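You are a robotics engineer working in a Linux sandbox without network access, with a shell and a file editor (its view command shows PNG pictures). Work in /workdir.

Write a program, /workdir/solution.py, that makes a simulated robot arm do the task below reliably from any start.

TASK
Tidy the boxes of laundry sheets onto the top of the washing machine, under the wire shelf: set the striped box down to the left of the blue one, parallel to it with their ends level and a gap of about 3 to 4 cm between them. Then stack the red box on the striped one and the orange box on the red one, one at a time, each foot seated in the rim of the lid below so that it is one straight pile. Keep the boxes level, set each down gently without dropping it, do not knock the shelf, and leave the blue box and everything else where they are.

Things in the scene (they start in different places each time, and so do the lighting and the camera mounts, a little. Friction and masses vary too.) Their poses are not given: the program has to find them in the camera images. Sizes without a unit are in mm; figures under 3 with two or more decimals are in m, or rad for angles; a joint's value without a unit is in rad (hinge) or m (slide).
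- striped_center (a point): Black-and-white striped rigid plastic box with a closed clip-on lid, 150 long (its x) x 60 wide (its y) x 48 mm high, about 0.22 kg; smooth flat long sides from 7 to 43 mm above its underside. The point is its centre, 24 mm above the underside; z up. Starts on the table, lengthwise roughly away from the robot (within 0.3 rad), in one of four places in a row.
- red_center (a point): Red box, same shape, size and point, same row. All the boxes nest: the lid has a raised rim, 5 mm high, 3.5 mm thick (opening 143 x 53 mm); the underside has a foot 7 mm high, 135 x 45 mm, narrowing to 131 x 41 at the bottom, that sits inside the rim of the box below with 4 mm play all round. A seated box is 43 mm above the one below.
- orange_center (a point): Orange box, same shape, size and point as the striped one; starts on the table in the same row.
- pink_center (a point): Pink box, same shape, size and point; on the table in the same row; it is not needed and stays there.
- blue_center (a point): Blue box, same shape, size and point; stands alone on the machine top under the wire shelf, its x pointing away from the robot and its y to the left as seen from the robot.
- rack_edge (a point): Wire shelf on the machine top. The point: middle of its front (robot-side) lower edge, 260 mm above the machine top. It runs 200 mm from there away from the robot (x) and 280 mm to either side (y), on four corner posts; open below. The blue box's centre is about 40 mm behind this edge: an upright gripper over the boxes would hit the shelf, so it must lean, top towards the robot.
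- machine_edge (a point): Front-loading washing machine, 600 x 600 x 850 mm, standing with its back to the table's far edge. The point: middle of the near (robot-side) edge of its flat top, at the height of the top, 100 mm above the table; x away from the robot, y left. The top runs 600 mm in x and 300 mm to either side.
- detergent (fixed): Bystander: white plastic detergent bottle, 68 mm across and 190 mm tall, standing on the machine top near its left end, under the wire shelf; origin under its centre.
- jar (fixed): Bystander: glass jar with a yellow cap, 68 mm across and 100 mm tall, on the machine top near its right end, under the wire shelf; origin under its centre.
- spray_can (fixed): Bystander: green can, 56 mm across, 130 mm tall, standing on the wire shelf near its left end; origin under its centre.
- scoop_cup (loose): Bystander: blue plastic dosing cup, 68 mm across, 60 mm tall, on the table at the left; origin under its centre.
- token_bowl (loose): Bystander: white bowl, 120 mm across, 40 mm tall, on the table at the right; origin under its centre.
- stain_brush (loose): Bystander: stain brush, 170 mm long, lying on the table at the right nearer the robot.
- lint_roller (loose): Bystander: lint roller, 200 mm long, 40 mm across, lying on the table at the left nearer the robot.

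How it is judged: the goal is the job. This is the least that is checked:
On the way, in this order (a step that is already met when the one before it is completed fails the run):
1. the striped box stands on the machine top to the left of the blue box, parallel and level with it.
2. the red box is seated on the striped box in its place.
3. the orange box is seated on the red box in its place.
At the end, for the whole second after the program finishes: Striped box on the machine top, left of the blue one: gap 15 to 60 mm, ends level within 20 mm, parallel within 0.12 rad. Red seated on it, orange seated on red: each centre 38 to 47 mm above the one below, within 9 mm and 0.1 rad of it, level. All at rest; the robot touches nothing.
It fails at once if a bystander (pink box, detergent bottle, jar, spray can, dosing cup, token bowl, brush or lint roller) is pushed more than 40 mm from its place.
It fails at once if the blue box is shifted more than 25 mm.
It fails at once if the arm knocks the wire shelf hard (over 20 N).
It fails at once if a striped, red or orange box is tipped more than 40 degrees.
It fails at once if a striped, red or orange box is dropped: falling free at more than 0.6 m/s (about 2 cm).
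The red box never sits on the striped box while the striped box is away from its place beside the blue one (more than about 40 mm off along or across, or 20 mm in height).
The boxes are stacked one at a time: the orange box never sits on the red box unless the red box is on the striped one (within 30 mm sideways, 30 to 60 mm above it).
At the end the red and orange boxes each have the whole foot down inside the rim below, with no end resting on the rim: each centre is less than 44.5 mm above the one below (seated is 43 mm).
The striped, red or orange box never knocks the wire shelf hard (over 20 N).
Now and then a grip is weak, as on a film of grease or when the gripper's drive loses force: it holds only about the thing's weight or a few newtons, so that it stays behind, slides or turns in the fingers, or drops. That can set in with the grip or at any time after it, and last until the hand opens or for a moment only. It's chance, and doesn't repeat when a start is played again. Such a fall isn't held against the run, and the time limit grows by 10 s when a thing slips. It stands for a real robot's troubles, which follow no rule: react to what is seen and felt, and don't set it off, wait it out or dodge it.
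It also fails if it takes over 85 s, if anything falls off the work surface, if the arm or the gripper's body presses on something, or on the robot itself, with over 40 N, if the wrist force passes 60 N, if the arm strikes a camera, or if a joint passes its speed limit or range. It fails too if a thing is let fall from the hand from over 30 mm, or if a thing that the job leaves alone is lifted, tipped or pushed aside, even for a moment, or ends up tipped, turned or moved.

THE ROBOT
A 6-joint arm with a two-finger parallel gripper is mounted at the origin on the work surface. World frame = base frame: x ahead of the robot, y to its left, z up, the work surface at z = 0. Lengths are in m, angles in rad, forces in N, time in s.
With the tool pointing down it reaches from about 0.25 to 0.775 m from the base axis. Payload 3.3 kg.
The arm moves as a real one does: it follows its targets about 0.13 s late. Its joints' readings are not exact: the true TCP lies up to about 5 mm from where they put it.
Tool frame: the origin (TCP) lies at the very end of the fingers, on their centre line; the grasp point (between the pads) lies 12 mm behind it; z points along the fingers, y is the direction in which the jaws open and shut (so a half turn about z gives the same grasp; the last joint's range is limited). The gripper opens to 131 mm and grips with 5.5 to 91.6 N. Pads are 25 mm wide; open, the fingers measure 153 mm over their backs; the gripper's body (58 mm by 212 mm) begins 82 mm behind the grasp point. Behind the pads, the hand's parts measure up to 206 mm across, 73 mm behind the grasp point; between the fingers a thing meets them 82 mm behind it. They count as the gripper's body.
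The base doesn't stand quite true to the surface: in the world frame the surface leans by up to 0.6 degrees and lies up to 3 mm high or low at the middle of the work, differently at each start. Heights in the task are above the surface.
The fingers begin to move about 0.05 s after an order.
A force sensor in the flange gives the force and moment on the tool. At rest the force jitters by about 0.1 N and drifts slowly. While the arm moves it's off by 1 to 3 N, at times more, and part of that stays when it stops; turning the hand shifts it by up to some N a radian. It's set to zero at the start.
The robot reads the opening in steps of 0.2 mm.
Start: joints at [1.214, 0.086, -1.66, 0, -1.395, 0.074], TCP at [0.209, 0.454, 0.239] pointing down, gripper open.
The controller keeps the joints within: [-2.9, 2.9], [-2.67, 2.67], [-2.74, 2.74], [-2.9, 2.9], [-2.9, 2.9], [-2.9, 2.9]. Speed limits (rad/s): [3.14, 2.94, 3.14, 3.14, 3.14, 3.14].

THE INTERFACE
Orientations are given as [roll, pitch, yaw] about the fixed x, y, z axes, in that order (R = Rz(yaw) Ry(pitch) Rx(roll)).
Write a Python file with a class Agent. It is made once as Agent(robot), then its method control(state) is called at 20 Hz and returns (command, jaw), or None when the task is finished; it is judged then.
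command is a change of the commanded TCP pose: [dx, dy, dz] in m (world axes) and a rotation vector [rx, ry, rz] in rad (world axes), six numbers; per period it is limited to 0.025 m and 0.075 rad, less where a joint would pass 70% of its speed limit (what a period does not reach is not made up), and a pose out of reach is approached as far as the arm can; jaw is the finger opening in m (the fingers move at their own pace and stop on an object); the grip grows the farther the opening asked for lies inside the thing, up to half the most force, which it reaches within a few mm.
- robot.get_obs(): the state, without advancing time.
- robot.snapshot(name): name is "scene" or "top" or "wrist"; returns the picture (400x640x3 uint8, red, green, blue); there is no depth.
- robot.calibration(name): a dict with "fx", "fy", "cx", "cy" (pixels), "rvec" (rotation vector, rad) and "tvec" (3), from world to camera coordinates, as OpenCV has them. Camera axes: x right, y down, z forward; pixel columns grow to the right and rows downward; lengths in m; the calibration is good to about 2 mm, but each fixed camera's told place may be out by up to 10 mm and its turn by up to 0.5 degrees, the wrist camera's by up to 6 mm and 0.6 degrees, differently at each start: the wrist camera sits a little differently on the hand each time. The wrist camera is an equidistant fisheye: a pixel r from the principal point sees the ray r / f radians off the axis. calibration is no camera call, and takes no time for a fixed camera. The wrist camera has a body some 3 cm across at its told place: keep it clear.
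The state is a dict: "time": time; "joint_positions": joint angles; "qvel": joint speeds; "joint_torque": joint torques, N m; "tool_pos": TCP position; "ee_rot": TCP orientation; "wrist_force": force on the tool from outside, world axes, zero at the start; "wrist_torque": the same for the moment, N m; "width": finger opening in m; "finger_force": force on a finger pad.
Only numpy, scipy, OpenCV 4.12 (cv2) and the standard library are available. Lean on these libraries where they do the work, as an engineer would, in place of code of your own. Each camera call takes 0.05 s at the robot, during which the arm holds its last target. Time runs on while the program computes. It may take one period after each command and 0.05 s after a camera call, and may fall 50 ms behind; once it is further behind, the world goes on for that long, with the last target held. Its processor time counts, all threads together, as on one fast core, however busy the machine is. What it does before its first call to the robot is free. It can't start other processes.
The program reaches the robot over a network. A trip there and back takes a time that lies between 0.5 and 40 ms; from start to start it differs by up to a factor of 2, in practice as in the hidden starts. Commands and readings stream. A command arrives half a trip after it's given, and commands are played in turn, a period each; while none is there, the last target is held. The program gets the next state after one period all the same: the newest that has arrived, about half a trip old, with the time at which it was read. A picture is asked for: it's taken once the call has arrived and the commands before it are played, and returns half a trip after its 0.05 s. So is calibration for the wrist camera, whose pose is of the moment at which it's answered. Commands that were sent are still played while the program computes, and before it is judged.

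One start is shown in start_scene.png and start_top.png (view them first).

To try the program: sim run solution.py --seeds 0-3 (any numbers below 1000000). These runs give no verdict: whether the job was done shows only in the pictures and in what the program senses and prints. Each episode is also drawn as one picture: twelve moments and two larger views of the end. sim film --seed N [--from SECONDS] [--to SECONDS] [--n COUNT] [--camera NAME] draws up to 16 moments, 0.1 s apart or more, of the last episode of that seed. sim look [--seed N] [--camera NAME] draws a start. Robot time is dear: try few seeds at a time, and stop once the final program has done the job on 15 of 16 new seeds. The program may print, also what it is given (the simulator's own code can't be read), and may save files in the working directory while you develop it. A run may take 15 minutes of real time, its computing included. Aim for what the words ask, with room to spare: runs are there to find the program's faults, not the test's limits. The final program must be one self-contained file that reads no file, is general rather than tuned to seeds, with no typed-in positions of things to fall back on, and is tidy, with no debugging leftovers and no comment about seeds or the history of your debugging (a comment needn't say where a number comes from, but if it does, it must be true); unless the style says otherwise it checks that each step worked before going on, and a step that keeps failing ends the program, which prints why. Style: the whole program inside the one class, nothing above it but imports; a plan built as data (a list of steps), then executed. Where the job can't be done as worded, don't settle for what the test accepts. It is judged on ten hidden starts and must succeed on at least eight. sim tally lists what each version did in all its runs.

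View /workdir/start_scene.png

View /workdir/start_top.png

```bash
cd /workdir; ls -la; sim --help; sim run --help; sim look --help; sim film --help; nproc; python3 -c "import cv2,scipy,numpy;print(cv2.__version__,scipy.__version__,numpy.__version__)"
```

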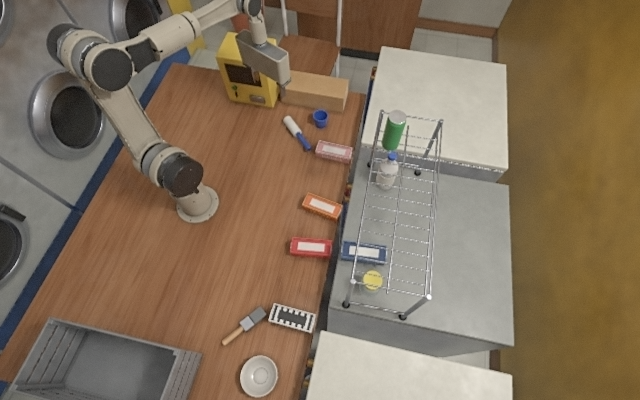

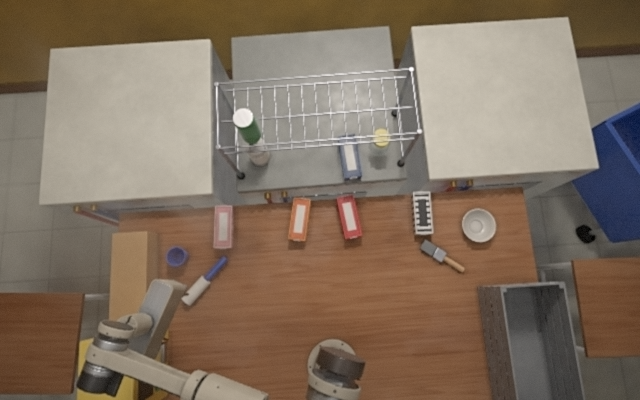

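```text
total 664
drwxr-xr-x  3 agent agent   4096 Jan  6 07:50 .
drwxr-xr-x 23 root  root    4096 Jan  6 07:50 ..
drwxr-xr-x  2 agent agent   4096 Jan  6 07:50 pics
-rw-r--r--  1 agent agent 346704 Jan  1  1970 start_scene.png
-rw-r--r--  1 agent agent 316904 Jan  1  1970 start_top.png
usage: sim [-h] {run,look,film,tally} ...

positional arguments:
  {run,look,film,tally}

options:
  -h, --help            show this help message and exit
usage: sim run [-h] [--seeds SEEDS] [--film] program

positional arguments:
  program

options:
  -h, --help     show this help message and exit
  --seeds SEEDS
  --film
usage: sim look [-h] [--seed SEED] [--camera CAMERA]

options:
  -h, --help       show this help message and exit
  --seed SEED
  --camera CAMERA
usage: sim film [-h] [--seed SEED] [--from START] [--to STOP] [--n N]
                [--camera CAMERA]

options:
  -h, --help       show this help message and exit
  --seed SEED
  --from START
  --to STOP
  --n N
  --camera CAMERA
4
4.12.0 1.16.1 2.3.5
```

```bash
cd /workdir; mkdir -p d; cat > probe.py <<'E'
import numpy as np, cv2, pickle
from scipy.spatial.transform import Rotation as Ro
class Agent:
    def __init__(s, robot):
        s.r=robot; s.k=0
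    def control(s, st):
        print(st)
        for n in ['scene','top','wrist']:
            c=s.r.calibration(n); im=s.r.snapshot(n)
            R=Ro.from_rotvec(np.ravel(c['rvec'])).as_matrix(); p=-R.T@np.ravel(c['tvec'])
            print(n,c,p,R.T)
            cv2.imwrite(f'd/p_{n}.png',im[...,::-1])
        Rt=Ro.from_euler('xyz',st['ee_rot']).as_matrix()
        print(Rt, Rt.T@(p-st['tool_pos']), Rt.T@R.T)
        return None
E
sim run probe.py --seeds 0; for i in 1 2 3; do sim look --seed $i --camera top; done; sim look --seed 1 --camera scene;  ls pics d
```

```text
seed 0: ran (1.49 s)
  peaks (forces smoothed over 0.04 s; joint_speed as a share of its limit): {'wrist_N': 0.02, 'joint_speed': 0.0}
  printed:
    {'time': 0.0, 'joint_positions': array([ 1.21399889e+00,  8.64962816e-02, -1.66078573e+00,  1.14196847e-04,
           -1.39519921e+00,  7.39950763e-02]), 'qvel': array([ 5.15888106e-04, -2.48095047e-04, -8.38702478e-04, -4.09861054e-04,
           -8.18596558e-04, -4.25974433e-05]), 'joint_torque': array([-2.49089754e-02, -2.23786506e+01,  2.30202267e+01, -9.82084549e-01,
           -1.03157799e-02,  2.74454990e-03]), 'tool_pos': array([0.20867371, 0.45411371, 0.23807529]), 'ee_rot': array([-3.14154623e+00,  8.94443678e-04,  1.13998383e+00]), 'wrist_force': array([0., 0., 0.]), 'wrist_torque': array([-9.08785017e-05, -1.27868955e-03,  7.73492608e-04]), 'finger_force': 0.0, 'width': 0.13120199999999999}
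    scene {'fx': 342.10768914447414, 'fy': 342.10768914447414, 'cx': 323.722282181013, 'cy': 206.87080540633286, 'rvec': array([ 2.66723272,  0.32004424, -0.07732627]), 'tvec': array([-0.49700253, -0.02276344,  1.44444213])} [ 0.64143153 -0.52150084  1.28473547] [[ 0.97150196  0.21177992 -0.10645755]
     [ 0.23702327 -0.87172356  0.42885663]
     [-0.00197833 -0.44186797 -0.89707791]]
    top {'fx': 412.4177238661624, 'fy': 412.4177238661624, 'cx': 327.80124815520054, 'cy': 200.09814113582655, 'rvec': array([ 2.10461137, -2.12700042,  0.2061664 ]), 'tvec': array([-0.02087224,  0.56576045,  1.3830536 ])} [ 0.28269067 -0.03043311  1.46714608] [[-0.01012866 -0.98044768  0.19651909]
     [-0.99993829  0.01082799  0.00248444]
     [-0.00456377 -0.1964818  -0.98049685]]
    wrist {'fx': 309.70691628693146, 'fy': 309.70691628693146, 'cx': 317.91341311130464, 'cy': 197.9091009223601, 'rvec': array([-2.79771772,  0.61249695,  0.08903835]), 'tvec': array([0.02004814, 0.44292921, 0.56832524])} [0.22638402 0.53874104 0.42200731] [[ 0.90845184 -0.40103808 -0.11782919]
     [-0.41798773 -0.87243697 -0.25325875]
     [-0.00123214  0.27932454 -0.96019596]]
    [[ 4.17609028e-01  9.08626726e-01 -4.15711779e-04]
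     [ 9.08626381e-01 -4.17609233e-01 -7.93327404e-04]
     [-8.94443559e-04 -4.64260027e-05 -9.99999599e-01]] [ 0.08412609 -0.01925763 -0.18400644] [[-4.15885759e-04 -9.60446207e-01 -2.78465278e-01]
     [ 9.99999210e-01 -6.91510936e-05 -1.25498420e-03]
     [ 1.18608864e-03 -2.78465580e-01  9.60445477e-01]]
1 run
picture: /workdir/pics/look_1.png
picture: /workdir/pics/look_2.png
picture: /workdir/pics/look_3.png
picture: /workdir/pics/look_4.png
d:
p_scene.png
p_top.png
p_wrist.png

pics:
look_1.png
look_2.png
look_3.png
look_4.png
```

```bash
cd /workdir; python3 -c "
import cv2,numpy as np
a=[cv2.imread(f'pics/look_{i}.png') for i in (1,2,3,4)]
print([x.shape for x in a])
cv2.imwrite('d/m.png',np.vstack([np.hstack(a[:2]),np.hstack(a[2:])]))
t=cv2.imread('d/p_top.png')[40:280,180:500]; cv2.imwrite('d/z.png',cv2.resize(t,None,fx=4,fy=4,interpolation=cv2.INTER_CUBIC))
"
```

View /workdir/d/m.png

View /workdir/d/z.png

View /workdir/d/p_wrist.png

```text
[(400, 640, 3), (400, 640, 3), (400, 640, 3), (400, 640, 3)]
```

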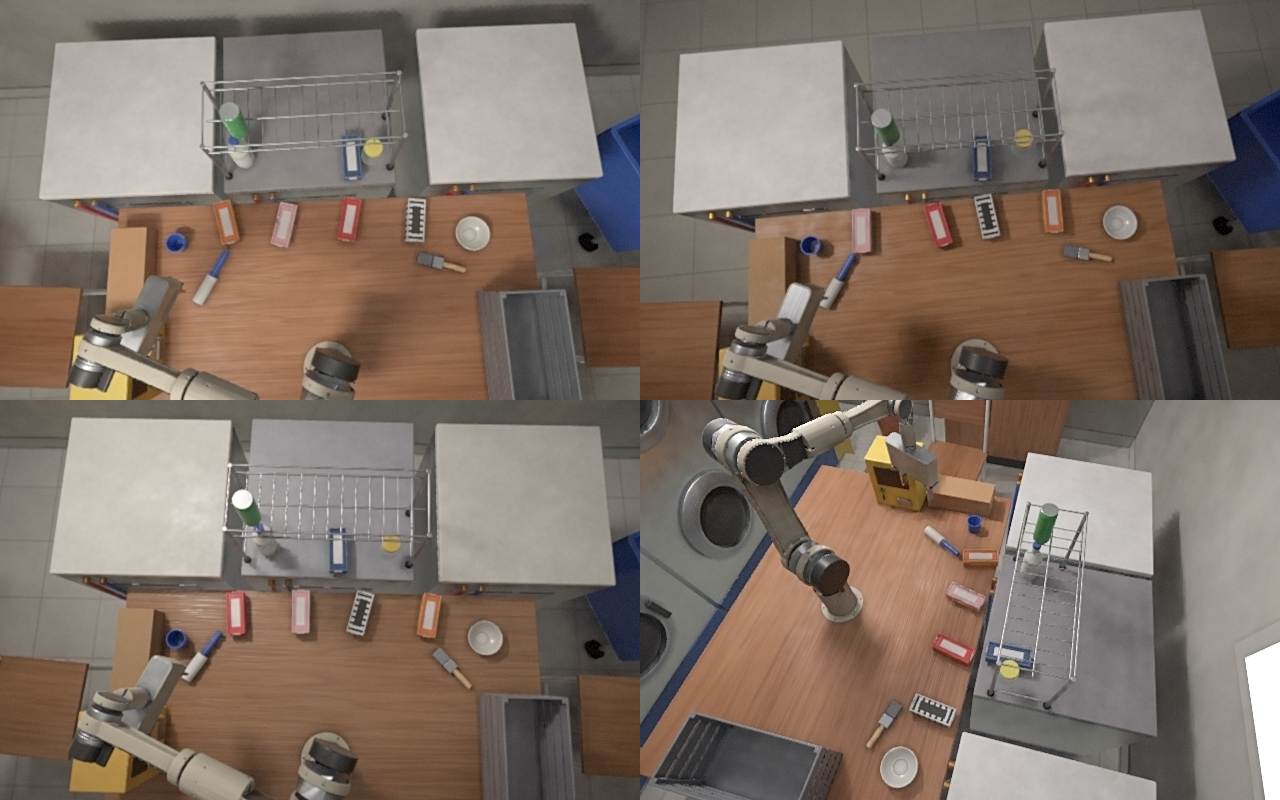

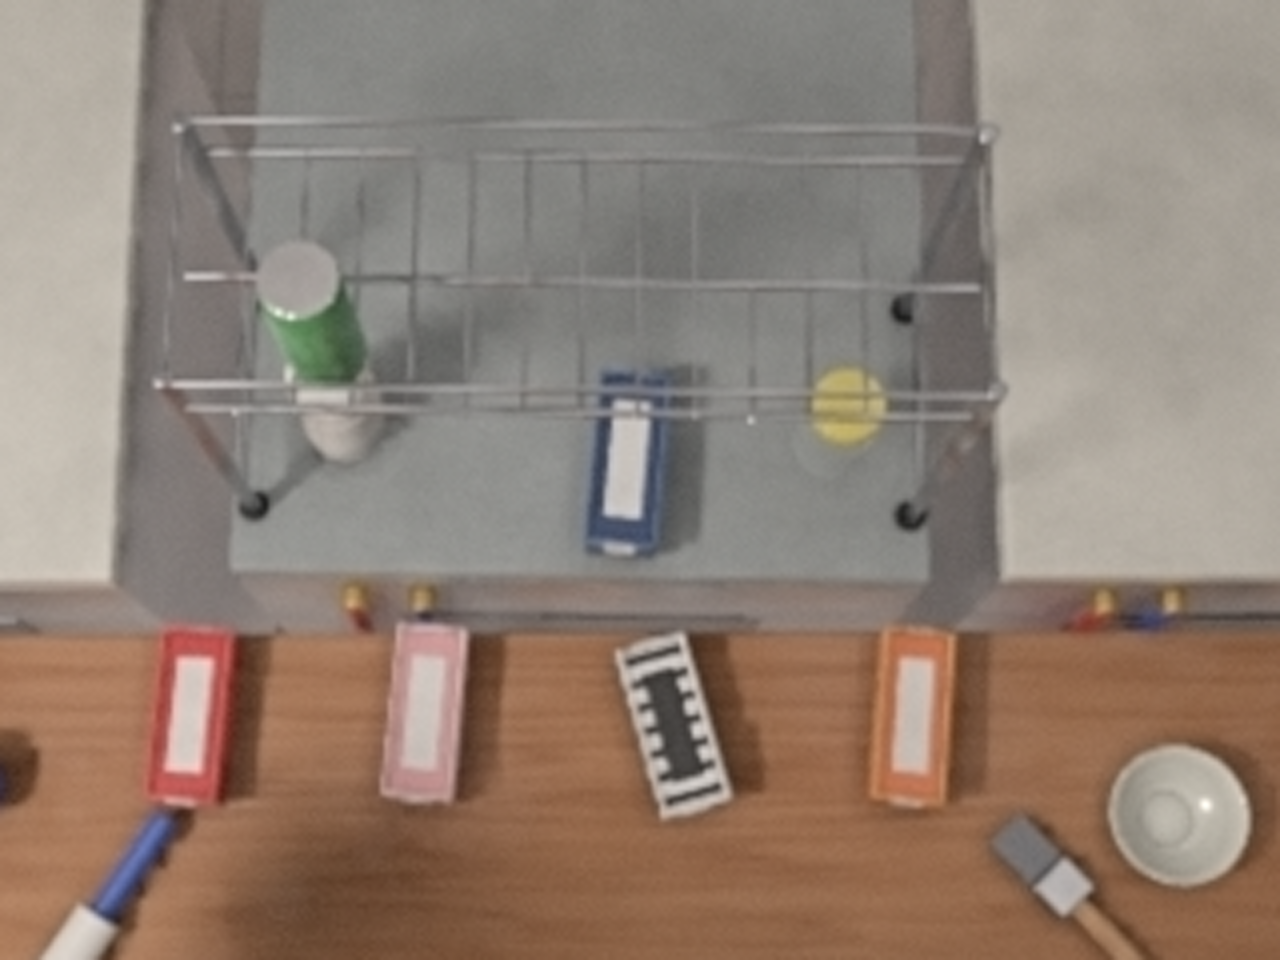

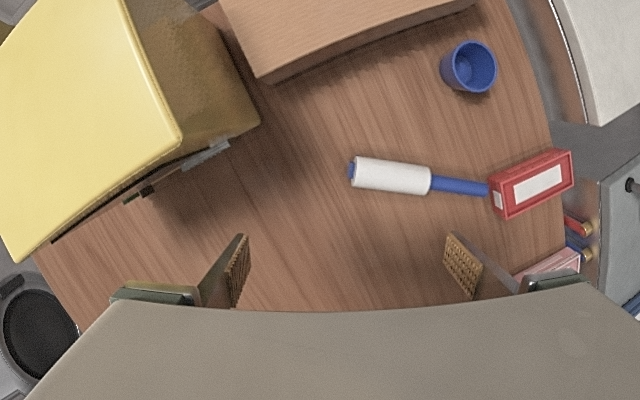

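```bash
cd /workdir; cat > probe.py <<'E'
import numpy as np, cv2, pickle
from scipy.spatial.transform import Rotation as Ro
def ori(yaw,lean): return Ro.from_euler('z',yaw)*Ro.from_euler('y',-np.radians(lean))*Ro.from_euler('x',np.pi)
class Agent:
    def __init__(s, robot):
        s.r=robot; s.log=[]; s.shots=[]; s.g=s.run(); s.jaw=0.131
    def control(s, st):
        s.st=st; s.log.append(st)
        try: return next(s.g), s.jaw
        except StopIteration:
            pickle.dump((s.log,s.shots),open('d/probe1.pkl','wb')); return None
    def move(s,p,R,T):
        n=int(T*20); dp=np.array(p)-s.p; dr=(R*s.R.inv()).as_rotvec()
        u=np.linspace(0,1,n+1); u=u*u*(3-2*u)
        for d in np.diff(u): yield np.r_[dp*d,dr*d]
        s.p=np.array(p); s.R=R
        for i in range(10): yield np.zeros(6)
        print(np.round(s.st['joint_positions'],2), np.round(s.st['tool_pos']-s.p,4), np.round((Ro.from_euler('xyz',s.st['ee_rot'])*R.inv()).as_rotvec(),4), s.st['wrist_force'].round(2))
    def shot(s,n='wrist'):
        im=s.r.snapshot(n); c=s.r.calibration(n); s.shots.append((n,im,c,s.st)); cv2.imwrite(f'd/a{len(s.shots)}.png',im[...,::-1])
    def run(s):
        s.p=s.st['tool_pos'].copy(); s.R=Ro.from_euler('xyz',s.st['ee_rot'])
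        s.shot('top'); s.shot('scene'); s.shot()
        yield from s.move([0.40,0.30,0.22],ori(0,0),2); s.shot()
        yield from s.move([0.42,0.1,0.12],ori(0,0),1.5); s.shot()
        yield from s.move([0.42,-0.07,0.12],ori(0.2,15),1.5); s.shot()
        yield from s.move([0.52,-0.2,0.24],ori(-0.1,35),1.5); s.shot()
        yield from s.move([0.55,0.0,0.24],ori(0,50),1.5); s.shot()
E
sim run probe.py --seeds 0; python3 -c "
import cv2,numpy as np
a=[cv2.imread(f'd/a{i}.png') for i in (4,5,6,7,8,1)]
cv2.imwrite('d/m.png',np.vstack([np.hstack(a[:2]),np.hstack(a[2:4]),np.hstack(a[4:])]))"
```

View /workdir/d/m.png

```text
seed 0: ran (12.37 s)
  peaks (forces smoothed over 0.04 s; joint_speed as a share of its limit): {'wrist_N': 1.15, 'joint_speed': 0.33}
  printed:
    [ 0.72  0.09 -1.69 -0.   -1.36  0.72] [-0.0001  0.0003  0.0005] [ 0.0001 -0.0008  0.0003] [ 8.46 -7.95 -0.68]
    [ 0.32  0.01 -2.   -0.   -1.13  0.32] [0.0004 0.0004 0.0008] [ 0.0001 -0.0018  0.0004] [ 8.07 -8.15 -0.19]
    [-0.15 -0.22 -2.23  0.11 -0.89 -0.41] [-0.0003  0.0001 -0.    ] [-0.0003  0.0001  0.0003] [ 7.2  -5.32  2.4 ]
    [-0.41 -0.22 -2.06  0.27 -0.74 -0.46] [0.     0.0004 0.0002] [-0.0003 -0.0006  0.0007] [ 7.2  -8.74  5.81]
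    [ 0.12 -0.42 -2.4  -0.32 -0.31  0.38] [0.0002 0.0003 0.0009] [ 0.0007 -0.0017 -0.0002] [ 5.25 -7.93  8.61]
seed 0 drawn, picture: /workdir/pics/film_2_0.png
1 run
```

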